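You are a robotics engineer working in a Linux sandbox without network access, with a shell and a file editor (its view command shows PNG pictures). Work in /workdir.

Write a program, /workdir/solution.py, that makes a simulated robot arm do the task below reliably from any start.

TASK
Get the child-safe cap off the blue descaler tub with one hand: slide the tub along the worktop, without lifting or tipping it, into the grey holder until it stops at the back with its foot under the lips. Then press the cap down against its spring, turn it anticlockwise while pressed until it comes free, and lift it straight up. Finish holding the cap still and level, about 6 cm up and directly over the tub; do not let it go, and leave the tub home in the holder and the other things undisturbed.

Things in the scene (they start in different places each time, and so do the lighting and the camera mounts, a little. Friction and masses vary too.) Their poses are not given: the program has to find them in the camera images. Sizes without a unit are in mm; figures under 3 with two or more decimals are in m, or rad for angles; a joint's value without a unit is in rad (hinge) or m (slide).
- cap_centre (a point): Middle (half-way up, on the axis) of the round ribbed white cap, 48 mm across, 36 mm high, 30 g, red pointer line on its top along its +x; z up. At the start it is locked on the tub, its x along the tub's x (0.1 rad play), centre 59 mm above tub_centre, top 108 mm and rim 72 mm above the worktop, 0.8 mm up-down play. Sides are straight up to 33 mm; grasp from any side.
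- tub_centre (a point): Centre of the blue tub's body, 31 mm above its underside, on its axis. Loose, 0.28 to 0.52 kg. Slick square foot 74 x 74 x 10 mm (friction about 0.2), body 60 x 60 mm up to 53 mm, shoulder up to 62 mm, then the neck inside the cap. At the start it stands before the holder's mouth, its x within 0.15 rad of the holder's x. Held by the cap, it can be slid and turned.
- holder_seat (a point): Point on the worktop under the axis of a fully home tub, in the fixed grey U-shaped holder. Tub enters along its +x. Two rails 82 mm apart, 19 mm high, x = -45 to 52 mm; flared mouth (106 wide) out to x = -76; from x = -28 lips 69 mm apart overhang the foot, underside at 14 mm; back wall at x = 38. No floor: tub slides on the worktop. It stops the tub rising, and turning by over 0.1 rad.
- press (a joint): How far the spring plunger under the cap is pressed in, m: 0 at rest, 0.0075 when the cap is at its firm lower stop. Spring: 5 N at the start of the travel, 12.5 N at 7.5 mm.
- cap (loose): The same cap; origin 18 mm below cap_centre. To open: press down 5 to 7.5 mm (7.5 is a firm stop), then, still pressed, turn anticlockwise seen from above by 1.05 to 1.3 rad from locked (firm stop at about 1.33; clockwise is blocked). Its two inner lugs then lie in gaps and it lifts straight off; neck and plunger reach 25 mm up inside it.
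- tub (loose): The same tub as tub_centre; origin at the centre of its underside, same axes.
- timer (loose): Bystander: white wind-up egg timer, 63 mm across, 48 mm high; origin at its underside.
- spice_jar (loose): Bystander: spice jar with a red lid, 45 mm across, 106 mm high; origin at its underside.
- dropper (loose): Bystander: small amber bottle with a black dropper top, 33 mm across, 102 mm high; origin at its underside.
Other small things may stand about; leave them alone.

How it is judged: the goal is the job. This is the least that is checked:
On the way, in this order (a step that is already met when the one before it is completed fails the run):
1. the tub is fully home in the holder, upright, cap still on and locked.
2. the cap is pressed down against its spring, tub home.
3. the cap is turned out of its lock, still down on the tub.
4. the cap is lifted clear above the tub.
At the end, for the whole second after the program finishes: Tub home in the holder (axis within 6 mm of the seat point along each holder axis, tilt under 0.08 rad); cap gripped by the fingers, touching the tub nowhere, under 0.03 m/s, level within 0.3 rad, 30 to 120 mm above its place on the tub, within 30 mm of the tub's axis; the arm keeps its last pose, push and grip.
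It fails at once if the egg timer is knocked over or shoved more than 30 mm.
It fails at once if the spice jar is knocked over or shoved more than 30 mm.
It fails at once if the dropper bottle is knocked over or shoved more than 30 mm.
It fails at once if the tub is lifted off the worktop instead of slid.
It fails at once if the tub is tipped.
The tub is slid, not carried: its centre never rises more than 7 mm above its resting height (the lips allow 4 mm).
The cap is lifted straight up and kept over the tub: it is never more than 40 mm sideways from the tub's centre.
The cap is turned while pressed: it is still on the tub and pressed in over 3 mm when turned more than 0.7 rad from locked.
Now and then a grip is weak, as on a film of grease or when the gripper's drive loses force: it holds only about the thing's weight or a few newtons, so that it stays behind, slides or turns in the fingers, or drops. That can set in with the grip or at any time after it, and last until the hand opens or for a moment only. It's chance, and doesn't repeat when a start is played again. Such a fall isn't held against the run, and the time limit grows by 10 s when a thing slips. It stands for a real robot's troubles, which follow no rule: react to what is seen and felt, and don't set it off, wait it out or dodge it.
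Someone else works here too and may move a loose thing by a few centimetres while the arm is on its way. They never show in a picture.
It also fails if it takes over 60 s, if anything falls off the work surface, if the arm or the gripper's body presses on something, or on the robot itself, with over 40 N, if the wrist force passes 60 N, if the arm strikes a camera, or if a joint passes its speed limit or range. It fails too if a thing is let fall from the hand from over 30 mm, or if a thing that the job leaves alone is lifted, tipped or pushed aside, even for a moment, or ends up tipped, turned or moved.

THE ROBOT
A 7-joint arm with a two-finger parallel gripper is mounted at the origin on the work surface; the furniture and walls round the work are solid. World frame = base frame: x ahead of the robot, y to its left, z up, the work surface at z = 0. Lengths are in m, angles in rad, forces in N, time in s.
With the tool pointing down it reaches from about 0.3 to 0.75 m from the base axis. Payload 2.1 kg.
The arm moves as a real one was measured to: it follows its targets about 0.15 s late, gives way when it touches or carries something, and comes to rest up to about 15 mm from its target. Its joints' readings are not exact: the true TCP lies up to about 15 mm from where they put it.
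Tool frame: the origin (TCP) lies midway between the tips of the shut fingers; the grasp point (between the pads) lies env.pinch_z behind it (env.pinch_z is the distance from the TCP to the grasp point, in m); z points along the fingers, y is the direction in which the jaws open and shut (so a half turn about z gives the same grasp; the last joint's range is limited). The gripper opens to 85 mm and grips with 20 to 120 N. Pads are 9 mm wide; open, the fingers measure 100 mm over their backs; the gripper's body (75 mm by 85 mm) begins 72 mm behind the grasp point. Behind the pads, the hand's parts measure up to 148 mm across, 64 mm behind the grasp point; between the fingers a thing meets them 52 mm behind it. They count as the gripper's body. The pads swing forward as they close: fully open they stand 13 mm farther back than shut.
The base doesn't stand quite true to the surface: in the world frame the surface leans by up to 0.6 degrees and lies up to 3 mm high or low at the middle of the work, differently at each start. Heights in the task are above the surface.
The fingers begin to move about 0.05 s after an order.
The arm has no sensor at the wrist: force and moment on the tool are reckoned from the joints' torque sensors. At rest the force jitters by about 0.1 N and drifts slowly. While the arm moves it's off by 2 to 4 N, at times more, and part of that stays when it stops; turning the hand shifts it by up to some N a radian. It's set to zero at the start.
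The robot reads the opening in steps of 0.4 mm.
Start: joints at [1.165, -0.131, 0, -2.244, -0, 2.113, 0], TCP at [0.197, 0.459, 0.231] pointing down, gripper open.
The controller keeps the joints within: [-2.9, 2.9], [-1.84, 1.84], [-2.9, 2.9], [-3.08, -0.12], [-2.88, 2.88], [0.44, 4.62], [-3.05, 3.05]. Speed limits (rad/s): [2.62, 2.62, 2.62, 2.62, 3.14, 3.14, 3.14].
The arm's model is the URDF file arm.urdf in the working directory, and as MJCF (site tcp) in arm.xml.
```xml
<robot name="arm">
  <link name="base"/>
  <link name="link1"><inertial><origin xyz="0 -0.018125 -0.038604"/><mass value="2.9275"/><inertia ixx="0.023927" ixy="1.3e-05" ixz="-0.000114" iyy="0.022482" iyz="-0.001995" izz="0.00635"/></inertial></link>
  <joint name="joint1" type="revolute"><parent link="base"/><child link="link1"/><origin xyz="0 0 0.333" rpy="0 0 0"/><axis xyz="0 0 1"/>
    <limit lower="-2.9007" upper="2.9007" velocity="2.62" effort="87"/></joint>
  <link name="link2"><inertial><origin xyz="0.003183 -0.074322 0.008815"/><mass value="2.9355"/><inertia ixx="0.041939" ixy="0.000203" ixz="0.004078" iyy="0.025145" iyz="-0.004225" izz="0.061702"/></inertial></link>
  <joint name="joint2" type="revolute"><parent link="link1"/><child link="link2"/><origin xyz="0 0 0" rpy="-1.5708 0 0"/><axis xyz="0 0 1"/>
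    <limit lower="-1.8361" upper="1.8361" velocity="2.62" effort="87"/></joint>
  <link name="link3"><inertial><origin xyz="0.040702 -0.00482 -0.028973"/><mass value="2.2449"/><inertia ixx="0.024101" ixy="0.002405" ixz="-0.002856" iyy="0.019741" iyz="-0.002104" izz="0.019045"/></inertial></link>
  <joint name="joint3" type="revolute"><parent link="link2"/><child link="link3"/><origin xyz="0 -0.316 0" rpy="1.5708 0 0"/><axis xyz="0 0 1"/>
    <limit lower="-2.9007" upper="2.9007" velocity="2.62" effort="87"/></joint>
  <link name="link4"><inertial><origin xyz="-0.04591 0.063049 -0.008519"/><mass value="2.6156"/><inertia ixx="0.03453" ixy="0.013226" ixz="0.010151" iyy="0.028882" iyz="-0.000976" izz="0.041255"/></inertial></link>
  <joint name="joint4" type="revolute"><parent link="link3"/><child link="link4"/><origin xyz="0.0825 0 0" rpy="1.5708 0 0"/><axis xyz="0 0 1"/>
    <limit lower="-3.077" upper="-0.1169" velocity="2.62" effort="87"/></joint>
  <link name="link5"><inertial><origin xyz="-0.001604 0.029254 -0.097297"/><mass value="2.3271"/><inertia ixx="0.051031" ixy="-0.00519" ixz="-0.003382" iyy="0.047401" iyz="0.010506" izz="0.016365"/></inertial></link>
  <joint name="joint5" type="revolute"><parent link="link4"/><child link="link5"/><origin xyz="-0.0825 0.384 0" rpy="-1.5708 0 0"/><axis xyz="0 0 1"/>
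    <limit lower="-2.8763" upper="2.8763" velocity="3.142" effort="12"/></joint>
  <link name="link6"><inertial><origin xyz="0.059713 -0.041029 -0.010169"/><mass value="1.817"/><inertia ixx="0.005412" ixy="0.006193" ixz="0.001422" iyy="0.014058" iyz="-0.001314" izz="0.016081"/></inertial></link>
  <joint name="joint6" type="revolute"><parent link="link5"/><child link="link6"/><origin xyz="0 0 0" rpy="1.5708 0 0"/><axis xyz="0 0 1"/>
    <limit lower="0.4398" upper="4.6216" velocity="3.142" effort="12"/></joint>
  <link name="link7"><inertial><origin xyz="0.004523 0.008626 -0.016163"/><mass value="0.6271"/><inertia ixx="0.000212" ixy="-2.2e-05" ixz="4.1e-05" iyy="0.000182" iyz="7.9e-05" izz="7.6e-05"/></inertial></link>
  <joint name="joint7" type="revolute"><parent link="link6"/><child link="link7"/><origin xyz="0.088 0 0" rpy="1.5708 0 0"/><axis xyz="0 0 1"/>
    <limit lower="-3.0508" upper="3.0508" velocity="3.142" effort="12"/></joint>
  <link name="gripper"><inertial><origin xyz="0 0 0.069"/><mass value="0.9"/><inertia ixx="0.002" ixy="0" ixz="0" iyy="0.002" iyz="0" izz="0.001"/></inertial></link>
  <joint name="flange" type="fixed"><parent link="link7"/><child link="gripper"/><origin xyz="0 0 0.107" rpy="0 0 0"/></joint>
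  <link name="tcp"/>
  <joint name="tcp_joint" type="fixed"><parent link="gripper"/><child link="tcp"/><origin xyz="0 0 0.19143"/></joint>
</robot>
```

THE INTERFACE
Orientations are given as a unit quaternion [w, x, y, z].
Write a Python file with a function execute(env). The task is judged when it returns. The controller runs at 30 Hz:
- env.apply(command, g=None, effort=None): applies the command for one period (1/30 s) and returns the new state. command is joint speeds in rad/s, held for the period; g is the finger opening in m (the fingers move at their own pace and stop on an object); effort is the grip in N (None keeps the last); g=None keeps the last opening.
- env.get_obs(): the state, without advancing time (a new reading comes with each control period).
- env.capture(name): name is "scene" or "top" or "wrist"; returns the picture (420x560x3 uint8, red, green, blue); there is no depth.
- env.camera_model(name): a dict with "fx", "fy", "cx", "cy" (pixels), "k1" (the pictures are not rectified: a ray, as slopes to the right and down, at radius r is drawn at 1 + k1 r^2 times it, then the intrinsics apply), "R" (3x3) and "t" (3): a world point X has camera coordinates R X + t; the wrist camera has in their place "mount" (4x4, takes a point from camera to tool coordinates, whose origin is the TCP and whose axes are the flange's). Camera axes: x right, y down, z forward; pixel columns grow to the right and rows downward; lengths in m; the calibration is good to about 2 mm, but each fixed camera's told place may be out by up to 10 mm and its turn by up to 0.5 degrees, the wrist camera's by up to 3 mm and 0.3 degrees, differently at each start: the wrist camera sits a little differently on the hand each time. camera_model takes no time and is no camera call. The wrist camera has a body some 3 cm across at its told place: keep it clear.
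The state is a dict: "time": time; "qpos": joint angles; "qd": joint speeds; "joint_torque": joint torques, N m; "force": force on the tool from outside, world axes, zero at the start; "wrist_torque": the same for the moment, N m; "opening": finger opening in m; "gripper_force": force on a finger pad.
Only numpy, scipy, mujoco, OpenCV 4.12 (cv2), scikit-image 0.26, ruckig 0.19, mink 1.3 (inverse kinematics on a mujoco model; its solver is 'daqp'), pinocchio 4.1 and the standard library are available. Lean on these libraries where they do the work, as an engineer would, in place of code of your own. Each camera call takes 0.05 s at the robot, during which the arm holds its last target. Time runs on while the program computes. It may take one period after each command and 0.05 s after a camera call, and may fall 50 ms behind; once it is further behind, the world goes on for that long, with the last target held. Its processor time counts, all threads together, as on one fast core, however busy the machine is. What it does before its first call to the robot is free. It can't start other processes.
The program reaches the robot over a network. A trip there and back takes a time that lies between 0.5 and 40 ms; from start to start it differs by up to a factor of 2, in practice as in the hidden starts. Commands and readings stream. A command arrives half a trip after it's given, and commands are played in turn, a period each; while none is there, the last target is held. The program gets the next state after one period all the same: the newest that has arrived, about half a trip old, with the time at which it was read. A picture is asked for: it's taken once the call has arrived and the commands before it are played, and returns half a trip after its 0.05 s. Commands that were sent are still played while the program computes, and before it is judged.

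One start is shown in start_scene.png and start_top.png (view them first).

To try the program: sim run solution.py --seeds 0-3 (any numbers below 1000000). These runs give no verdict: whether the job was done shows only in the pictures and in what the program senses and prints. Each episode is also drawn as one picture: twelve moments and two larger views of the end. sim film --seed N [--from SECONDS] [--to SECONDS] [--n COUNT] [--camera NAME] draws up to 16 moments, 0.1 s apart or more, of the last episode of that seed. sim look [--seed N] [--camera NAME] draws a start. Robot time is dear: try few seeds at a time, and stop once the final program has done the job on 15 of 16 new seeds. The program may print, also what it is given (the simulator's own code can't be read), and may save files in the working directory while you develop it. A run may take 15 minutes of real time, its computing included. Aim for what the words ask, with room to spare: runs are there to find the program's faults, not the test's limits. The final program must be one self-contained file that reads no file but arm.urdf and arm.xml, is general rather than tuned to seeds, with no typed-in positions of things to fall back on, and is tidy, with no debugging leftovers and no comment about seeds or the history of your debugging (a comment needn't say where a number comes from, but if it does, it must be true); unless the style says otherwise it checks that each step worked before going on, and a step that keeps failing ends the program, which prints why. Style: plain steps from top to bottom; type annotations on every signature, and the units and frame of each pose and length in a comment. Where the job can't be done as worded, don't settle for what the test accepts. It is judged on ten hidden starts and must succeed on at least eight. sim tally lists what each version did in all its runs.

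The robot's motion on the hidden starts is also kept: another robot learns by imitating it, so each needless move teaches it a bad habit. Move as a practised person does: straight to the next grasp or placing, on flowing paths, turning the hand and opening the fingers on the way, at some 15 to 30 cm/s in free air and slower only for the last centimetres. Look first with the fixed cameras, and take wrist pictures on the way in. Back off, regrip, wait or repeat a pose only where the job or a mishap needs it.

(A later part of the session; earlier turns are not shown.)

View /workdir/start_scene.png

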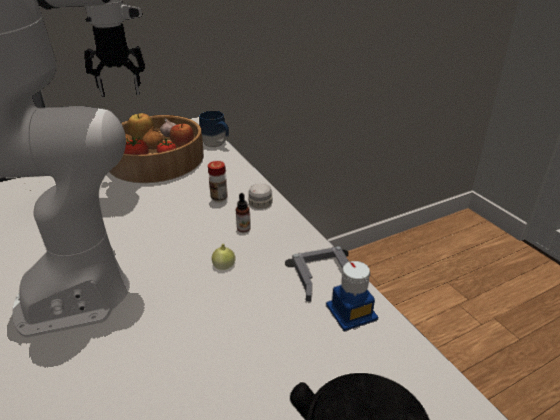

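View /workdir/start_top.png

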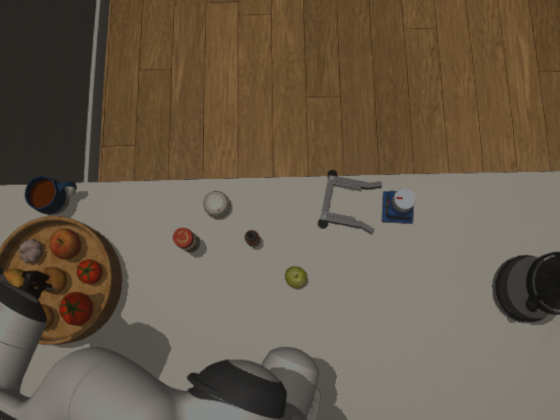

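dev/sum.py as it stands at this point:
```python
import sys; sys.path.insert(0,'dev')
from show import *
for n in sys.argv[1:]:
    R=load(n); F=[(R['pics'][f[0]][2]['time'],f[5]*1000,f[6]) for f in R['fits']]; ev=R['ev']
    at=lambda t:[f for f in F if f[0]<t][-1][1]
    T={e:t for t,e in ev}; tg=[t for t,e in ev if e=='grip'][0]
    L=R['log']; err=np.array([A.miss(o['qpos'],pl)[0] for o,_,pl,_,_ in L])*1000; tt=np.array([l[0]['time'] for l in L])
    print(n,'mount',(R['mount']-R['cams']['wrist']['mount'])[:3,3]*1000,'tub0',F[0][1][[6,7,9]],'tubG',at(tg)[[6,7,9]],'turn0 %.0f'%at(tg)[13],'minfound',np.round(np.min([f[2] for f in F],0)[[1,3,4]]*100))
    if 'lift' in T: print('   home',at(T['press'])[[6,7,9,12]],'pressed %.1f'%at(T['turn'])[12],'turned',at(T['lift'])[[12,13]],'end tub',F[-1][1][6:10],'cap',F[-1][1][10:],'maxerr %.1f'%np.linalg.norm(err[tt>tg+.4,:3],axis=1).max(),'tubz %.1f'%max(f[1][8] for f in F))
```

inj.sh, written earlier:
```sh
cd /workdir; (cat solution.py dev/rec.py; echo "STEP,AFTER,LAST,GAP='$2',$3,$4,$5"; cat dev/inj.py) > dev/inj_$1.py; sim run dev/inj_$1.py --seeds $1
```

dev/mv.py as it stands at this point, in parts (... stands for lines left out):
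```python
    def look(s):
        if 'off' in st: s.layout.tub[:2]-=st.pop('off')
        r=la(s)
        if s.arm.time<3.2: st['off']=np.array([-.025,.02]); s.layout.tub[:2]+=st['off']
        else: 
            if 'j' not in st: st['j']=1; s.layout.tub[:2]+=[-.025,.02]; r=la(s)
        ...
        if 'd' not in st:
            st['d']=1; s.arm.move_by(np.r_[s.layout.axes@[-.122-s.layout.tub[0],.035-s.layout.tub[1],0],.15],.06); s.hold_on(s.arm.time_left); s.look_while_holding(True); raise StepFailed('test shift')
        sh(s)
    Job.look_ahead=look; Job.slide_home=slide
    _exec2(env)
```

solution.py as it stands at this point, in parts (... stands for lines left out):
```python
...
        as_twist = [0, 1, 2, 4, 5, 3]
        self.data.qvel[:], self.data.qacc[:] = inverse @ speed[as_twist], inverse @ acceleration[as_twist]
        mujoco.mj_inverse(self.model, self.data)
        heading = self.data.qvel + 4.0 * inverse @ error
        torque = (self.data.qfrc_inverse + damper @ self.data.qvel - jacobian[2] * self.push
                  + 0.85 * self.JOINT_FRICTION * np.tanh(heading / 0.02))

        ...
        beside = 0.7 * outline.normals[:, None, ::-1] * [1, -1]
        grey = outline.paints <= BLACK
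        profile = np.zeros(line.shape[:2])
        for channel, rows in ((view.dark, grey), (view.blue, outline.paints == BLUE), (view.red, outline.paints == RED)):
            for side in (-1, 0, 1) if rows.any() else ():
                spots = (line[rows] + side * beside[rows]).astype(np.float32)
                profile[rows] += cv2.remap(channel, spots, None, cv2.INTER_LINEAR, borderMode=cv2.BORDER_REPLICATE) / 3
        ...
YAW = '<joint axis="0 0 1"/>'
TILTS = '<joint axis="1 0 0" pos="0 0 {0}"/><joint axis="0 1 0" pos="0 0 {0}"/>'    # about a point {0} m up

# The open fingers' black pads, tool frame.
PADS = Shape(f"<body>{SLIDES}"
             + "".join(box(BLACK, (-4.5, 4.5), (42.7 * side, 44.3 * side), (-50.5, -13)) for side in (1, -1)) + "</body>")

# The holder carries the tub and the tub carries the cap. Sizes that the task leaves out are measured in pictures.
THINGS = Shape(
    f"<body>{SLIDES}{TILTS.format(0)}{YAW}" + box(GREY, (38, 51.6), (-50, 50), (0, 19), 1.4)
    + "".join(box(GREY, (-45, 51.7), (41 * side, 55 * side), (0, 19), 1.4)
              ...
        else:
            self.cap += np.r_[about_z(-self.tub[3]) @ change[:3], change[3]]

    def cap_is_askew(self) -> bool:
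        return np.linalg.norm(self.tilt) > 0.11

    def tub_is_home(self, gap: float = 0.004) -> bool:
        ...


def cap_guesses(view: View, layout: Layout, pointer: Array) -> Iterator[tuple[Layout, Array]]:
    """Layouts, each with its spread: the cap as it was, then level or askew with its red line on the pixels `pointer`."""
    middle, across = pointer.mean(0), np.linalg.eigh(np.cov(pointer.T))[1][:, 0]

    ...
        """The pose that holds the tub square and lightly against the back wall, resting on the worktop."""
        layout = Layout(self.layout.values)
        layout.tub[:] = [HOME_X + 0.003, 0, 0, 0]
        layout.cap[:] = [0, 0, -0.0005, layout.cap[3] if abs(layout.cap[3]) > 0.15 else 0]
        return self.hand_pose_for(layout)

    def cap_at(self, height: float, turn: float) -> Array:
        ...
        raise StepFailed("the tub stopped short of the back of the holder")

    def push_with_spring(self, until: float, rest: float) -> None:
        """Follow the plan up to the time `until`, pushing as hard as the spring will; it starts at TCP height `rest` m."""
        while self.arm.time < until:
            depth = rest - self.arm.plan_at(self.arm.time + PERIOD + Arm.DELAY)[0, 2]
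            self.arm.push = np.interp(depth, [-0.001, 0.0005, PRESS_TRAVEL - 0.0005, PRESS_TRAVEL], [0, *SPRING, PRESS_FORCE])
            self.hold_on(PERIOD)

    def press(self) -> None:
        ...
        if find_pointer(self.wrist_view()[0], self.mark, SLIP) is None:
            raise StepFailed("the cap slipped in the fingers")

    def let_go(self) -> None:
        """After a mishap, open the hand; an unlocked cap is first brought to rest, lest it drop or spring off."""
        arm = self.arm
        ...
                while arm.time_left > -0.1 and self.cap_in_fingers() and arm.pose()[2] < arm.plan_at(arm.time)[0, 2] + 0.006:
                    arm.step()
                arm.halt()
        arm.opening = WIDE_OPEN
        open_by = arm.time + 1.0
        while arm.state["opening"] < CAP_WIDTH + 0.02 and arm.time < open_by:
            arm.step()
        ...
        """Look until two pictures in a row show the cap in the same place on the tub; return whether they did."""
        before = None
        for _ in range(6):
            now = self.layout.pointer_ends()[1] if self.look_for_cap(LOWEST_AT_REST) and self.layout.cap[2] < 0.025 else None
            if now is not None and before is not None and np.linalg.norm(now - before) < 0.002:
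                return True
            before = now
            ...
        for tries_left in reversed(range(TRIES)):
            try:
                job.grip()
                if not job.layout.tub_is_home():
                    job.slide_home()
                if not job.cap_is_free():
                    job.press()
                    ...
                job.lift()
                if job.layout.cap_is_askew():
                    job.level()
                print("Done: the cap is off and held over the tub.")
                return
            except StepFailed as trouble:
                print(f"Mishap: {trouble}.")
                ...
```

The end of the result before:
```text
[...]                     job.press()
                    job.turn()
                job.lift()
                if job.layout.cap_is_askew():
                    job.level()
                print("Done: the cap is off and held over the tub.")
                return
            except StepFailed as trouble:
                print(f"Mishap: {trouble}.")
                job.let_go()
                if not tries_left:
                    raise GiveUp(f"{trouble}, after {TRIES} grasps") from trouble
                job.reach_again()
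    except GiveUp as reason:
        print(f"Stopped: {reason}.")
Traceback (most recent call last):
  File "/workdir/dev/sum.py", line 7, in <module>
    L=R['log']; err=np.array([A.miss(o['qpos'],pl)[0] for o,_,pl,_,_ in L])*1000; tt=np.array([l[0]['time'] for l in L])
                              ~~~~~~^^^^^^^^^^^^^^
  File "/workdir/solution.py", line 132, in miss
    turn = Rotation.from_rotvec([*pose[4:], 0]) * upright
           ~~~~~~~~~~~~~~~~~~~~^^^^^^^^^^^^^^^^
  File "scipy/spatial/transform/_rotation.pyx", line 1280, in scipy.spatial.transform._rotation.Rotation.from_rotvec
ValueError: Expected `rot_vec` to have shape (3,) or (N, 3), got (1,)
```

```bash
cd /workdir; cat > dev/ed.py <<'E'
s=open('solution.py').read()
def rep(a,b):
    global s
    assert s.count(a)==1,a
    s=s.replace(a,b)
rep('''        layout.cap[:] = [0, 0, -0.0005, layout.cap[3] if abs(layout.cap[3]) > 0.15 else 0]
''','''        if abs(layout.cap[3]) < 0.15:    # still locked: aim for the middle of its play
            layout.cap[:] = [0, 0, -0.0005, 0]
''')
rep("                if not job.layout.tub_is_home():\n                    job.slide_home()","                if not job.layout.tub_is_home(gap=0.004 if job.cap_is_free() else 0.002):\n                    job.slide_home()")
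rep('''        heading = self.data.qvel + 4.0 * inverse @ error
''','''        heading = self.data.qvel + 4.0 * inverse @ error    # rad/s: the way each joint has to go against its friction
''')
rep('''Follow the plan up to the time `until`, pushing as hard as the spring will; it starts at TCP height `rest` m.''','''Follow the plan up to the time `until`, pushing against a spring that is met at TCP height `rest` (m).''')
rep('''        while self.arm.time < until:
            depth = rest - self.arm.plan_at(self.arm.time + PERIOD + Arm.DELAY)[0, 2]
            self.arm.push = np.interp(depth, [-0.001, 0.0005, PRESS_TRAVEL - 0.0005, PRESS_TRAVEL], [0, *SPRING, PRESS_FORCE])
''','''        depths = [-0.001, 0.0005, PRESS_TRAVEL - 0.0005, PRESS_TRAVEL]    # m below `rest`
        while self.arm.time < until:
            depth = rest - self.arm.plan_at(self.arm.time + PERIOD + Arm.DELAY)[0, 2]
            self.arm.push = np.interp(depth, depths, [0, *SPRING, PRESS_FORCE])
''')
a=s.index("    def let_go"); b=s.index("        arm.opening = WIDE_OPEN\n        open_by")
s=s[:a]+'''    def set_down(self) -> None:
        """Bring the cap to where it rests on the relaxed plunger, stopping if it is lost or meets something."""
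        arm = self.arm
        lowest = self.layout.seat[2] + CAP_RIM - 0.004    # m, world: the fingertips stay above the tub's shoulder
        height = max(arm.pose()[2] - self.layout.cap[2], lowest)    # m, world
        arm.move_to(np.r_[arm.goal[:2], height, arm.goal[3]], 0.08, 0.5)
        while arm.time_left > -0.1 and self.cap_in_fingers() and arm.pose()[2] - arm.plan_at(arm.time)[0, 2] < 0.006:
            arm.step()
        arm.halt()

    def let_go(self) -> None:
        """After a mishap, open the hand; an unlocked cap is first brought to rest, lest it drop or spring off."""
        arm = self.arm
        arm.halt()
        arm.free[:] = 0
        if self.cap_in_fingers() and self.look_for_cap(LOWEST_PRESSED):
            _, _, height, turn = self.layout.cap
            in_hand = self.layout.cap_pose()[2] + CAP_HEIGHT > arm.pose()[2]
            if in_hand and (height > 0.005 or (turn > 1.0 and height < -0.001)):
                self.set_down()
'''+s[b:]
rep('''            now = self.layout.pointer_ends()[1] if self.look_for_cap(LOWEST_AT_REST) and self.layout.cap[2] < 0.025 else None
''','''            on_tub = self.look_for_cap(LOWEST_AT_REST) and self.layout.cap[2] < 0.025
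            now = self.layout.pointer_ends()[1] if on_tub else None    # m, world
''')
rep('''                print("Done: the cap is off and held over the tub.")
''','''                print(f"Done: {job.layout.describe()}.")
''')
rep('''    def cap_is_askew(self) -> bool:
''','''    def describe(self) -> str:
        tub, cap = 1000 * self.tub[:2], 1000 * self.cap[:3]    # mm
        return (f"the tub is at ({tub[0]:.1f}, {tub[1]:.1f}) mm from the seat; the cap is turned {self.cap[3]:.2f} rad "
                f"and held {cap[2]:.0f} mm up, {np.hypot(*cap[:2]):.0f} mm from the tub's axis")

    def cap_is_askew(self) -> bool:
''')
rep('''        for channel, rows in ((view.dark, grey), (view.blue, outline.paints == BLUE), (view.red, outline.paints == RED)):
''','''        channels = (view.dark, grey), (view.blue, outline.paints == BLUE), (view.red, outline.paints == RED)
        for channel, rows in channels:
''')
rep('''"""Layouts, each with its spread: the cap as it was, then level or askew with its red line on the pixels `pointer`."""''','''"""Layouts with their spreads: the cap as it was, then level or askew with its red line on the pixels `pointer`."""''')
rep('''# The holder carries the tub and the tub carries the cap. Sizes that the task leaves out are measured in pictures.
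''','''# The holder carries the tub and the tub carries the cap. The sizes are the task's, refined and completed from pictures.
''')
rep("# The open fingers' black pads, tool frame.\nPADS = Shape(f\"<body>{SLIDES}\"\n             + \"\".join(box(BLACK, (-4.5, 4.5), (42.7 * side, 44.3 * side), (-50.5, -13)) for side in (1, -1)) + \"</body>\")",
"# The open fingers' black pads, tool frame.\nPADS = Shape(f\"<body>{SLIDES}\"\n             + \"\".join(box(BLACK, (-4.5, 4.5), (42.7 * side, 44.3 * side), (-50.5, -13)) for side in (1, -1))\n             + \"</body>\")")
open('solution.py','w').write(s)
E
python dev/ed.py; awk 'length>120{print FNR": "length}' solution.py; sed -n 290,645p solution.py
sed -i 's/A.miss(o\[.qpos.\],pl)/A.miss(o["qpos"],np.r_[pl,0,0][:6])/' dev/sum.py dev/show.py;  python dev/sum.py 10 11 12 13 15 16 17 19 20 | grep tub0
```

```bash
cd /workdir; sed -i 's/s.arm.time<3.2/s.arm.time<3.3/; s/Job.look_ahead=look; Job.slide_home=slide/Job.look_ahead=look/' dev/mv.py; cat solution.py dev/rec.py dev/mv.py > dev/mv_t.py; sim run dev/mv_t.py --seeds 15; python dev/show.py 21 3 | awk '($1>2.5&&$1<5.2)' | cut -c1-165;  bash dev/inj.sh 14 lift 1.1 99 0.049
```

```text
                    count = int(2 * size[axis] / gap)
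                    for along in (2 * np.arange(count) + 1) / max(count, 1) - 1:
                        sample = np.roll([[along, 2 * u - 1, 2 * v - 1], [0, 2 * u - 1, 0], [0, 0, 2 * v - 1]], axis, 1)
                        samples.append([sample[0] * size, sample[1], sample[2]])
            else:
                for angle in np.arange(0, 2 * np.pi, 0.002 / size[0]):
                    out = about_z(angle)[:, 0]
                    samples += [[out * size[0] + [0, 0, up * size[1]], out, [0, 0, up]] for up in (-1, 1)]
            geoms += [geom] * (len(samples) - len(geoms))
        self.samples, self.geoms = np.array(samples), np.array(geoms)

    def outline(self, view: View, values: Array) -> Outline:
        """The edges between different paints that the view shows at the joint `values`."""
        model, data = self.model, self.data
        data.qpos[:] = values
        mujoco.mj_kinematics(model, data)
        placed = self.samples @ data.geom_xmat.reshape(-1, 3, 3).transpose(0, 2, 1)[self.geoms]
        points = data.geom_xpos[self.geoms] + placed[:, 0]
        facing = np.einsum("nfi,ni->nf", placed[:, 1:], points - view.centre)
        rim = facing.prod(1) < 0
        geoms, faces = self.geoms[rim], placed[rim, 1:]
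        out = np.einsum("nfi,nf->ni", faces, np.abs(facing[rim, ::-1]))
        out /= np.linalg.norm(out, axis=1, keepdims=True)
        points = points[rim] + out * model.geom_user[geoms]

        own, hit = model.geom_group[geoms], np.zeros(1, np.int32)
        behind = np.full(len(geoms), WHITE)
        for i, ray in enumerate(points + 2e-4 * out - view.centre):
            share = mujoco.mj_ray(model, data, view.centre, ray, None, 1, -1, hit)
            if share > 0:
                behind[i] = model.geom_group[hit[0]] if share > 0.999 else own[i]

        pixels = view.project(points)
        along = view.project(points + 1e-3 * np.cross(faces[:, 0], faces[:, 1])) - pixels
        normals = along[:, ::-1] * [1, -1] / np.linalg.norm(along, axis=1, keepdims=True)
        normals *= np.sign(((view.project(points + 1e-3 * out) - pixels) * normals).sum(1) * (behind - own))[:, None]
        paints = np.maximum(own, behind)
        column, row = np.clip(pixels, 0, view.size - 1).astype(int).T
        shown = ((own != behind) & (pixels > 4).all(1) & (pixels < view.size - 5).all(1)
                 & ((view.hand[row, column] == 0) | (paints == BLACK)))
        return Outline(points[shown], pixels[shown], normals[shown], paints[shown], model.geom_bodyid[geoms[shown]])

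    def sensitivity(self, view: View, outline: Outline) -> Array:
        """Pixels that each sample moves along its normal per m or rad of each joint."""
        hinged = self.model.jnt_type == mujoco.mjtJoint.mjJNT_HINGE
        points = outline.points[:, None]
        motion = np.where(hinged[:, None], np.cross(self.data.xaxis, points - self.data.xanchor), self.data.xaxis)
        motion *= (self.model.jnt_bodyid <= outline.bodies[:, None])[..., None]
        moved = view.project(points + 1e-5 * motion) - outline.pixels[:, None]
        return np.einsum("nji,ni->nj", moved, outline.normals) / 1e-5

    @staticmethod
    def edges_near(view: View, outline: Outline, reach: float) -> tuple[Array, Array]:
        """Offsets (pixels) along each normal, and the strength, 0 to 1, of the edge found at each."""
        offsets = np.arange(-reach - 1.5, reach + 1.6, 0.5)
        line = outline.pixels[:, None] + offsets[:, None] * outline.normals[:, None]
        beside = 0.7 * outline.normals[:, None, ::-1] * [1, -1]
        grey = outline.paints <= BLACK
        profile = np.zeros(line.shape[:2])
        channels = (view.dark, grey), (view.blue, outline.paints == BLUE), (view.red, outline.paints == RED)
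        for channel, rows in channels:
            for side in (-1, 0, 1) if rows.any() else ():
                spots = (line[rows] + side * beside[rows]).astype(np.float32)
                profile[rows] += cv2.remap(channel, spots, None, cv2.INTER_LINEAR, borderMode=cv2.BORDER_REPLICATE) / 3
        rise = profile[:, 3:] - profile[:, :-3]
        left, peak, right = rise[:, :-2], rise[:, 1:-1], rise[:, 2:]
        where = offsets[1:-4] + 0.75 + 0.25 * (left - right) / np.minimum(left - 2 * peak + right, -1e-6)
        strength = peak / np.where(grey[:, None], -(profile[:, 4:-1] + profile[:, 1:-4]) / 8, 1)
        return where, np.minimum(strength, 1) * ((peak > left) & (peak >= right) & (strength > 0.25))

    def fit(self, view: View, guess: Array, spread: Array, reaches: tuple = (6, 2.5)) -> tuple[Array, Array]:
        """Joint values near `guess` (give or take `spread`), and for each paint the share of its edges found."""
        values = guess.copy()
        for reach in reaches:
            outline, drawn = self.outline(view, values), values
            if len(outline.points) < 20:
                return guess, np.zeros(RED + 1)
            moves = self.sensitivity(view, outline)
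            where, strength = self.edges_near(view, outline, reach)
            rows, scaled = np.arange(len(where)), moves * spread
            for tolerance in np.geomspace(reach / 1.5, 0.6, 6):
                weights = strength / (1 + ((where - (moves @ (values - drawn))[:, None]) / tolerance) ** 2) ** 2
                best = weights.argmax(1)
                weighted = scaled.T * weights[rows, best]
                values = guess + spread * np.linalg.solve(weighted @ scaled + np.eye(len(guess)),
                                                          weighted @ (where[rows, best] - moves @ (guess - drawn)))
        found = (strength[rows, best] > 0) & (np.abs(where[rows, best] - moves @ (values - drawn)) < 1.2)
        counts = np.bincount(outline.paints, minlength=RED + 1)
        return values, np.bincount(outline.paints, found, RED + 1) / np.maximum(counts, 10)


def box(paint: int, x: tuple, y: tuple, z: tuple, rounding: float = 0.0, yaw: float = 0.0) -> str:
    """A box between the given limits (mm, body frame), with rounded edges (mm), turned about its middle."""
    limits = np.array([x, y, z]) / 1000
    middle, half = (" ".join(map(str, v)) for v in (limits.mean(1), np.ptp(limits, axis=1) / 2 - rounding / 1000))
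    return f'<geom type="box" group="{paint}" pos="{middle}" size="{half}" euler="0 0 {yaw}" user="{rounding / 1000}"/>'


def disc(paint: int, x: float, y: float, z: tuple, radius: float) -> str:
    """An upright cylinder (mm, body frame)."""
    return (f'<geom type="cylinder" group="{paint}" pos="{x / 1000} {y / 1000} {sum(z) / 2000}" '
            f'size="{radius / 1000} {(z[1] - z[0]) / 2000}" user="0"/>')


SLIDES = '<joint type="slide" axis="1 0 0"/><joint type="slide" axis="0 1 0"/><joint type="slide" axis="0 0 1"/>'
YAW = '<joint axis="0 0 1"/>'
TILTS = '<joint axis="1 0 0" pos="0 0 {0}"/><joint axis="0 1 0" pos="0 0 {0}"/>'    # about a point {0} m up

# The open fingers' black pads, tool frame.
PADS = Shape(f"<body>{SLIDES}"
             + "".join(box(BLACK, (-4.5, 4.5), (42.7 * side, 44.3 * side), (-50.5, -13)) for side in (1, -1))
             + "</body>")

# The holder carries the tub and the tub carries the cap. The sizes are the task's, refined and completed from pictures.
THINGS = Shape(
    f"<body>{SLIDES}{TILTS.format(0)}{YAW}" + box(GREY, (38, 51.6), (-50, 50), (0, 19), 1.4)
    + "".join(box(GREY, (-45, 51.7), (41 * side, 55 * side), (0, 19), 1.4)
              + box(GREY, (-28, 48), (34.5 * side, 48 * side), (14, 19), 0.5)
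              + box(GREY, (-76.6, -41.5), (46.6 * side, 58.3 * side), (0, 19), 1.4, -0.353 * side)
              + disc(BLACK, 44, 60.3 * side, (0, 2.6), 12.7) for side in (1, -1))
    + f"<body>{SLIDES}{YAW}" + box(BLUE, (-37, 37), (-37, 37), (0, 10), 1.5)
    + box(BLUE, (-30, 30), (-30, 30), (0, 53), 6.4) + disc(BLUE, 0, 0, (40, 62), 26)
    + f"<body>{SLIDES}{YAW}{TILTS.format(CAP_RIM + CAP_HEIGHT / 2)}" + disc(WHITE, 0, 0, (72, 108), 24.7)
    + box(RED, (5.3, 19.2), (-2.4, 2.4), (108.5, 108.9)) + "</body></body></body>")


class Layout:
    """Where the things are: the joint values of THINGS. The parts below are views of `values`."""

    def __init__(self, values: Array) -> None:
        self.values = np.pad(values, (0, 16 - len(values)))    # those not given are zero
        self.seat = self.values[0:3]      # m, world
        self.angles = self.values[3:6]    # rad, world: the holder's tilts about x and y, and its yaw
        self.tub = self.values[6:10]      # x, y, z (m) and yaw (rad) in the holder's frame
        self.cap = self.values[10:14]     # x, y, z (m) and turn (rad) from its locked place, tub's frame
        self.tilt = self.values[14:16]    # rad, the cap about its own x and y

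    @property
    def axes(self) -> Array:
        """The holder's rotation matrix in the world."""
        return Rotation.from_euler("XYZ", self.angles).as_matrix()

    def cap_pose(self) -> Array:
        """[x, y, z, yaw] in the world of the middle of the cap's rim, were the cap level about its centre."""
        in_holder = self.tub[:3] + about_z(self.tub[3]) @ (self.cap[:3] + [0, 0, CAP_RIM])
        return np.r_[self.seat + self.axes @ in_holder, self.angles[2] + self.tub[3] + self.cap[3]]

    def cap_axes(self) -> Array:
        """The cap's rotation matrix in the world."""
        return self.axes @ Rotation.from_euler("ZXY", [self.tub[3] + self.cap[3], *self.tilt]).as_matrix()

    def pointer_ends(self) -> Array:
        """The inner and outer end of the cap's red line (m, world)."""
        return self.cap_pose()[:3] + self.axes[:, 2] * CAP_HEIGHT / 2 + POINTER @ self.cap_axes().T

    def put_cap(self, pose: Array, with_tub: bool) -> None:
        """Bring the cap's rim to a world pose, by sliding the tub or by moving the cap on it."""
        change = pose - self.cap_pose()
        change = np.r_[self.axes.T @ change[:3], wrap(change[3])]
        if with_tub:
            self.tub += change * [1, 1, 0, 1]
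        else:
            self.cap += np.r_[about_z(-self.tub[3]) @ change[:3], change[3]]

    def describe(self) -> str:
        tub, cap = 1000 * self.tub[:2], 1000 * self.cap[:3]    # mm
        return (f"the tub is at ({tub[0]:.1f}, {tub[1]:.1f}) mm from the seat; the cap is turned {self.cap[3]:.2f} rad "
                f"and held {cap[2]:.0f} mm up, {np.hypot(*cap[:2]):.0f} mm from the tub's axis")

    def cap_is_askew(self) -> bool:
        return np.linalg.norm(self.tilt) > 0.11

    def tub_is_home(self, gap: float = 0.004) -> bool:
        """Whether the tub is between the rails and within `gap` m of the back wall."""
        return self.tub[0] > HOME_X - gap and abs(self.tub[1]) < 0.0055


def spread(place: float, cap: float, tilt: float = 0.002) -> Array:
    """How far off a layout may be: the seat's and the tub's place (m), the cap's height (m) and its tilt (rad)."""
    play = min(cap, 0.001)    # m, of the cap on the neck
    return np.r_[place, place, place, 0.004, 0.004, 0.03, place, place, 0.0005, 0.1, play, play, cap, 0.1, tilt, tilt]


def align(view: View, layout: Layout, paint: int, reach: int) -> float:
    """Shift the tub (BLUE) or the whole layout (GREY) to its best match within `reach` pixels; return the match."""
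    outline = THINGS.outline(view, layout.values)
    part = outline.paints == BLUE if paint == BLUE else outline.paints <= BLACK
    if part.sum() < 20:
        return 0.0
    shift, match = view.best_shift(outline.pixels[part], outline.normals[part], paint, reach)
    middle = outline.pixels[part].mean(0)
    before, after = view.at_height(np.array([middle, middle + shift]), outline.points[part, 2].mean())
    if paint == BLUE:
        layout.tub[:2] += (layout.axes.T @ (after - before))[:2]
    else:
        layout.seat += after - before
    return match


def find_things(view: View) -> Layout:
    """The layout in a fixed camera's picture: the blue thing in reach that best fits a tub before a holder."""
    bluish = (cv2.blur(view.blue, (3, 3)) > -0.003 * view.dark).astype(np.uint8)
    _, _, stats, middles = cv2.connectedComponentsWithStats(cv2.morphologyEx(bluish, cv2.MORPH_CLOSE, np.ones((5, 5))))
    best, best_match = None, 0.0
    for middle in middles[1:][stats[1:, cv2.CC_STAT_AREA] > 100]:
        spot = view.at_height(middle, 0.02)[0] * [1, 1, 0]
        if not 0.25 < np.linalg.norm(spot) < 0.8:
            continue
        tubs = [Layout(np.r_[spot, 0, 0, yaw]) for yaw in np.arange(0, np.pi / 2, 0.2)]
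        for tub in tubs:
            tub.seat[0] -= 1.0    # keeps the holder out of the way while the tub alone is matched
            tub.tub[:3] = tub.axes.T @ [1.0, 0, 0]
        matches = [align(view, tub, BLUE, 14) for tub in tubs]
        tub_pose = tubs[np.argmax(matches)].cap_pose() * [1, 1, 0, 1]
        for quarter, skew in np.ndindex(4, 5):
            yaw = wrap(tub_pose[3] + quarter * np.pi / 2 + (skew - 2) * 0.1)
            layout = Layout(np.r_[tub_pose[:3] + about_z(yaw) @ [0.15, 0, 0], 0, 0, yaw, -0.15])
            match = align(view, layout, GREY, 30) * max(matches)
            if match > best_match:
                layout.put_cap(np.r_[tub_pose[:3], tub_pose[3] + quarter * np.pi / 2], with_tub=True)
                best, best_match = layout, match
    if best is None:
        raise StepFailed("no blue tub in sight")
    values, found = THINGS.fit(view, best.values, spread(0.003, 0.0003), (3, 2, 2))
    if found[GREY] < 0.4 or found[BLUE] < 0.5:
        raise StepFailed("no tub before a holder in sight")
    return Layout(values)


def find_pointer(view: View, near: Array, reach: float) -> Array | None:
    """Pixels of the cap's red line: the patch of its colour and size closest to the pixel `near`, within `reach`."""
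    window = cv2.getRectSubPix(view.pure_red, (int(2 * reach) + 30,) * 2, tuple(near))
    reddish = view.pure_red > np.clip(0.4 * window.max(), 16, 30)
    _, labels, stats, middles = cv2.connectedComponentsWithStats(reddish.astype(np.uint8))
    areas = stats[:, cv2.CC_STAT_AREA]
    distances = np.where((areas > 60) & (areas < 700), np.linalg.norm(middles - near, axis=1), np.inf)
    if distances.min() > reach:
        return None
    return cv2.findNonZero((labels == distances.argmin()).astype(np.uint8))[:, 0]


def cap_guesses(view: View, layout: Layout, pointer: Array) -> Iterator[tuple[Layout, Array]]:
    """Layouts with their spreads: the cap as it was, then level or askew with its red line on the pixels `pointer`."""
    middle, across = pointer.mean(0), np.linalg.eigh(np.cov(pointer.T))[1][:, 0]

    def placed(height: float, turn: float, tilt: Array) -> Layout:
        guess = Layout(layout.values)
        sway = about_z(turn) @ [tilt[1], -tilt[0], 0] * 0.014    # m: a cap askew on the neck leans out of its axis
        guess.cap[:], guess.tilt[:] = [sway[0], sway[1], height, turn], tilt
        return guess

    def solved(make: Callable[[Array], Layout], start: list) -> Layout:
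        def misfit(unknowns: Array) -> Array:
            inner, outer = view.project(make(unknowns).pointer_ends())
            return np.r_[(inner + outer) / 2 - middle, (outer - inner) @ across]
        return make(least_squares(misfit, start, max_nfev=6).x)

    turn = layout.cap[3]
    yield layout, spread(0.002, 0.001)
    yield solved(lambda x: placed(x[1], turn + x[0], np.zeros(2)), [0, 0]), spread(0.002, 0.003)
    for height in (0.0, 0.006, 0.012, 0.018):
        yield solved(lambda x: placed(height, turn + x[0], x[1:]), [0, 0, 0]), spread(0.002, 0.004, 0.1)


def find_cap(view: View, layout: Layout, lowest: float) -> tuple[Layout, Array] | None:
    """The layout with the cap as the view shows it, over `lowest` m above its place; and its red line's pixel."""
    pointer = find_pointer(view, view.project(layout.pointer_ends().mean(0)), 110)
    if pointer is None:
        return None
    best, best_match = None, 1.0
    for guess, doubt in cap_guesses(view, layout, pointer):
        values, found = THINGS.fit(view, guess.values, doubt, (6, 3, 2))
        fitted = Layout(values)
        match = found[BLUE] + found[RED] - min(np.linalg.norm(fitted.tilt), 0.1)
        if match > best_match and found[GREY] > 0.35 and lowest < fitted.cap[2] < 0.09:
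            best, best_match = fitted, match
        if best_match > 1.7:
            break
    return None if best is None else (best, pointer.mean(0))


# ---------------------------------------------------------------- the job

class Job:
    """The arm, what is known of the things, and the steps of the task."""

    def __init__(self, env: Any) -> None:
        self.env = env
        self.arm = Arm(env)
        self.lens = env.camera_model("wrist")
        self.mount = np.array(self.lens["mount"])    # camera to tool, m
        self.layout = Layout(np.zeros(0))
        self.held = np.zeros(4)      # gripped cap's rim from the TCP (m, axes that yaw with the hand) and its yaw (rad)
        self.mark = np.zeros(2)      # wrist pixel of the red line when the cap was gripped

    # Looking and feeling

    def wrist_view(self) -> tuple[View, Array]:
        """A wrist picture placed in the world, and the pose it was taken at."""
        image, joints = self.arm.wrist_picture()
        position, rotation = self.arm.tool(joints)
        view = View(image, self.lens, rotation @ self.mount[:3, :3], position + rotation @ self.mount[:3, 3])
        return view, self.arm.pose(joints)

    def refit(self, view: View, doubt: Array) -> bool:
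        """Fit the layout to a view, expecting the tub on the worktop; keep the result if holder and tub match."""
        self.layout.tub[2] = 0
        values, found = THINGS.fit(view, self.layout.values, doubt)
        good = found[GREY] > 0.35 and found[BLUE] > 0.45
        if good:
            self.layout = Layout(values)
        return good

    def look_ahead(self) -> bool:
        """Update the layout on the way in, when the tub may have been moved; return whether it was seen."""
        view, _ = self.wrist_view()
        known = self.layout
        for twist in (0.0, 0.3, -0.3):
            self.layout = Layout(known.values)
            self.layout.tub[3] += twist
            self.layout.cap[:] = 0
            align(view, self.layout, GREY, 40)
            align(view, self.layout, BLUE, 70)
            if self.refit(view, spread(0.005, 0.0003)):
                return True
        self.layout = known
        return False

    def look_for_cap(self, lowest: float) -> bool:
        """Update the layout after a mishap; return whether the cap is seen over `lowest` m above its place."""
        view, _ = self.wrist_view()
        if not self.layout.tub_is_home():
            align(view, self.layout, BLUE, 30)
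        seen = find_cap(view, self.layout, lowest)
        if seen is not None:
            self.layout = seen[0]
        return seen is not None

    def look_while_holding(self, sliding: bool = False) -> None:
        """Update the layout with the cap in the hand, and check that it has not slipped."""
        view, pose = self.wrist_view()
        self.layout.put_cap(pose + np.r_[about_z(pose[3]) @ self.held[:3], self.held[3]], with_tub=sliding)
        if find_pointer(view, self.mark, SLIP) is None:
            raise StepFailed("the cap slipped in the fingers")
        if not self.refit(view, spread(0.002, 0.0005)):
            raise StepFailed("lost sight of the tub or the holder")
        self.held[3] += 0.5 * wrap(self.layout.cap_pose()[3] - pose[3] - self.held[3])

    def cap_in_fingers(self) -> bool:
        """Whether the opening fits the cap, which is wider between the pads when askew."""
        return -0.005 < self.arm.state["opening"] - CAP_WIDTH < 0.012

    def hold_on(self, duration: float) -> None:
        """Follow the plan for `duration` s, feeling that the cap stays gripped and that the hand keeps to the plan."""
        arm = self.arm
        until = arm.time + duration
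10 mount [ 1.5 -1.   0.7] tub0 [-124.6   -2.5  -97.6] tubG [-124.9   -3.5  -33.8] turn0 -15 minfound [80. 71. 88.]
11 mount [-1.1  0.2  2. ] tub0 [-128.1    5.3  163.1] tubG [-126.6    9.3  130.3] turn0 -10 minfound [65. 70. 71.]
12 mount [ 3.9 -1.1 -0.1] tub0 [-131.2  -10.1   93.6] tubG [-130.5   -9.7  106.1] turn0 -9 minfound [79. 74.  0.]
13 mount [-3.5 -0.1  1.3] tub0 [-135.6    9.  -104.4] tubG [-136.6    9.3 -106.4] turn0 17 minfound [62. 55. 15.]
15 mount [-0.4 -1.2  0.9] tub0 [-133.6   -6.3  -98.1] tubG [-133.2   -7.5 -109.1] turn0 13 minfound [79. 69.  0.]
16 mount [-1.3  0.5  0.4] tub0 [-138.1    9.3 -142.8] tubG [-137.7   10.1 -145.6] turn0 23 minfound [76. 73. 38.]
17 mount [-2.5 -0.3  1.8] tub0 [-128.7    0.2   88.5] tubG [-128.2    0.4   68.9] turn0 -18 minfound [69. 62.  0.]
19 mount [-3.5 -0.1  1.3] tub0 [-135.6    9.  -104.4] tubG [-136.6    9.3 -106. ] turn0 17 minfound [62. 69.  0.]
20 mount [-2.8 -1.5  1.2] tub0 [-129.1  -13.3  112.3] tubG [-128.5  -12.3  111.1] turn0 28 minfound [64. 45.  0.]
```

```text
seed 15: ran (11.41 s, 0.13 s of it while the program computed)
  peaks (forces smoothed over 0.04 s; joint_speed as a share of its limit): {'wrist_N': 20.04, 'joint_speed': 0.52}
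  printed:
    Done: the tub is at (1.5, -0.1) mm from the seat; the cap is turned 1.21 rad and held 58 mm up, 2 mm from the tub's axis.
    data/r021.pkl survey@0.0 reach@0.3 grip@4.5 slide_home@4.9 press@6.5 turn@7.2 lift@8.7 end 10.1
seed 15 drawn, picture: /workdir/pics/film_22_15.png
1 run
2.57 [354.7 -62.  160.2  14. ] err[-0.2 -0.1 -0.2  0.2  0.9  0.8] v28 F[-0.5  0.1 -0.1] op85.1 gf0 push-0
2.60    FIT seat[ 446.5 -117.5    3.7] ang[   1.1   -8.2 1205.9] tub[-137.4  -11.1   -0.2  -53.7] cap[ -0.    0.2  -0.1 135.8  -0.1  -0. ] [67 70 61 97]
2.73 [ 367.9 -105.   154.   -80.7] err[-0.8  0.8  0.4 -0.1 -0.4  2.7] v27 F[-0.8 -0.8  3.5] op85.1 gf0 push-0
2.83    FIT seat[ 445.2 -115.     3.5] ang[   2.1  -12.1 1216.4] tub[-135.   -10.8   -0.2  -48.7] cap[-0.   0.1 -0.1 92.7 -0.1  0. ] [82 76 57 85]
2.83 [ 375.2 -130.1  149.8 -134.1] err[-0.3 -1.2  1.  -1.1 -3.1 -2.5] v28 F[0.8 0.8 1.1] op85.1 gf0 push-0
2.98 [ 383.9 -177.2  145.6 -225.5] err[-0.4  0.5  0.3 -0.7 -1.4  1.3] v32 F[ 1.2 -0.3  1.9] op85.1 gf0 push-0
3.04    FIT seat[ 445.4 -114.9   -0.2] ang[   2.4  -14.6 1219.9] tub[-131.4   -9.7   -0.1  -52.2] cap[-0.1  0.2 -0.1 37.5 -0.1  0. ] [76 59 66 76]
3.12 [ 385.9 -221.9  142.5 -299.5] err[-0.3 -0.8 -0.2 -0.7 -1.2  0.7] v27 F[-0.3 -0.8  0.7] op85.1 gf0 push-0
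3.23 [ 385.  -242.9  139.9 -329.1] err[-0.8 -1.5 -0.4 -0.9 -1.3 -0.1] v17 F[ 1.3 -0.5  1.3] op85.1 gf0 push-0
3.26    FIT seat[ 442.8 -115.1    3. ] ang[   5.   -15.7 1217.3] tub[-129.7   -9.3   -0.1  -49.7] cap[-0.   0.  -0.  35.7 -0.1  0. ] [86 84 75 91]
3.34    FIT seat[ 442.4 -114.5    2.5] ang[   3.6  -15.8 1216. ] tub[-129.6   -9.4   -0.   -46.4] cap[ 0.2 -0.   0.  33.4 -0.2 -0.1] [80 73 83 88]
3.42 [ 382.4 -258.3  122.5 -346.4] err[-0.   0.2  0.6 -0.7 -1.   0.8] v12 F[-0.6 -1.4  4.3] op85.1 gf0 push-0
3.52 [ 382.4 -258.7  112.9 -347. ] err[ 0.1  0.6 10.3 -2.6 -3.7  1.4] v3 F[-1.9 -3.3  0. ] op85.1 gf0 push-0
3.56    FIT seat[ 443.2 -114.2    3.7] ang[  -2.5  -14.3 1214.6] tub[-129.2   -9.6   -0.   -41.9] cap[ 0.3  0.1  0.1 32.7 -0.2 -0.1] [ 91  98  82 100]
3.67 [ 390.  -257.4  125.4 -342.2] err[-4.   2.3  3.7  0.3  0.5 -3.4] v17 F[-0.9 -3.3 -0.2] op85.1 gf0 push-0
3.77    FIT seat[ 442.9 -113.8    3.8] ang[  -3.7  -14.9 1212.6] tub[-128.8   -9.8   -0.2  -37.5] cap[-0.   0.  -0.  15.3 -0.3 -0.2] [84 83 83 88]
3.77 [ 396.  -252.5  138.1 -341.4] err[-4.1  2.3 -2.3  1.6  2.6 -4. ] v12 F[ 0.3 -2.3  2.1] op85.1 gf0 push-0
3.93 [ 401.6 -241.3  138.2 -343.1] err[ 0.8 -0.1 -1.4 -1.9 -3.1 -2.2] v8 F[-0.7 -1.9  3.3] op85.1 gf0 push-0
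4.00    FIT seat[ 442.8 -114.1    2.5] ang[  -5.4  -16.2 1213. ] tub[-129.5   -9.7   -0.1  -36.8] cap[ 0.2  0.1 -0.  25.1 -0.5 -0.2] [ 96  98  89 100]
4.08 [ 404.9 -238.2  124.3 -343.5] err[ 0.9  0.4 -0.  -1.2 -2.  -1.7] v12 F[-0.9 -0.6  3.6] op85.1 gf0 push-0
4.18 [ 405.8 -238.4  112.9 -342.9] err[-0.   0.7 -0.2 -0.4 -0.7 -2.4] v11 F[ 0.1 -2.7  2.7] op85.1 gf0 push-0
4.22    FIT seat[ 442.8 -113.6    2.2] ang[  -6.   -16.9 1213.3] tub[-129.7   -9.7   -0.1  -37.8] cap[ 0.2 -0.   0.  22.4 -0.6 -0.3] [ 93  95  89 100]
4.33 [ 406.1 -238.6   96.3 -342.9] err[-0.6  0.4 -1.2  0.1  0.1 -2.4] v10 F[-1.  -1.7  2.1] op85.1 gf0 push-0
4.43    FIT seat[ 442.8 -113.3    3. ] ang[  -6.   -16.9 1213.6] tub[-129.7   -9.8   -0.2  -35.7] cap[ 0.2 -0.  -0.  20.4 -0.7 -0.4] [ 90  98  88 100]
4.43 [ 405.9 -238.4   88.3 -342.9] err[-0.4  0.2 -1.4 -0.1 -0.1 -2.4] v6 F[-1.2 -2.1  2.9] op85.1 gf0 push-0
4.48 == grip
4.58 [ 405.5 -238.2   82.1 -342.9] err[-0.1  0.2 -0.5 -0.4 -0.7 -2.4] v2 F[-0.8 -1.9  0.9] op78.9 gf0 push-0
4.68 [ 405.4 -238.1   81.5 -342.9] err[ 0.1  0.3 -0.  -0.7 -1.2 -2.3] v0 F[-0.2 -2.5  2.4] op64.1 gf0 push-0
4.78 [ 405.4 -238.1   81.5 -342.9] err[ 0.1  0.6  0.4 -0.7 -1.2 -2.4] v2 F[0.7 2.8 5.6] op49.2 gf3 push-0
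4.85    FIT seat[ 442.8 -113.3    3.9] ang[  -5.4  -15.9 1214.3] tub[-130.6   -9.9   -0.3  -37.8] cap[-1.1 -0.1 -0.1 34.5 -0.9 -0.2] [ 91  98  82 100]
4.90 == slide_home
4.93 [ 405.9 -238.1   82.2 -342.5] err[-0.4  0.6 -0.3 -0.   0.1 -2.8] v0 F[ 1.  -0.8  1.6] op45.6 gf62 push-0
5.03 [ 405.9 -238.    82.2 -342.4] err[-0.4  0.6 -0.3 -0.1  0.1 -2.8] v0 F[ 0.9 -1.1  2.2] op45.6 gf62 push-0
5.13 [ 405.8 -237.2   82.2 -343.5] err[-0.7  1.  -0.2 -0.2 -0.2 -1.2] v2 F[ 1.1 -3.5  3.6] op45.6 gf62 push-0
seed 14: ran (15.99 s, 0.21 s of it while the program computed)
  peaks (forces smoothed over 0.04 s; joint_speed as a share of its limit): {'wrist_N': 21.11, 'joint_speed': 0.52}
  printed:
    Mishap: the cap slipped in the fingers.
    Done: the tub is at (1.4, 2.0) mm from the seat; the cap is turned 1.16 rad and held 60 mm up, 2 mm from the tub's axis.
    data/r022.pkl survey@0.0 reach@0.3 grip@4.1 slide_home@4.5 press@6.1 turn@6.8 lift@8.2 lift FAILED the cap slipped in the fingers@9.7 let_go@9.7 reach_again@10.0 grip@10.2 lift@11.4 end 14.7
seed 14 drawn, picture: /workdir/pics/film_23_14.png
1 run
```

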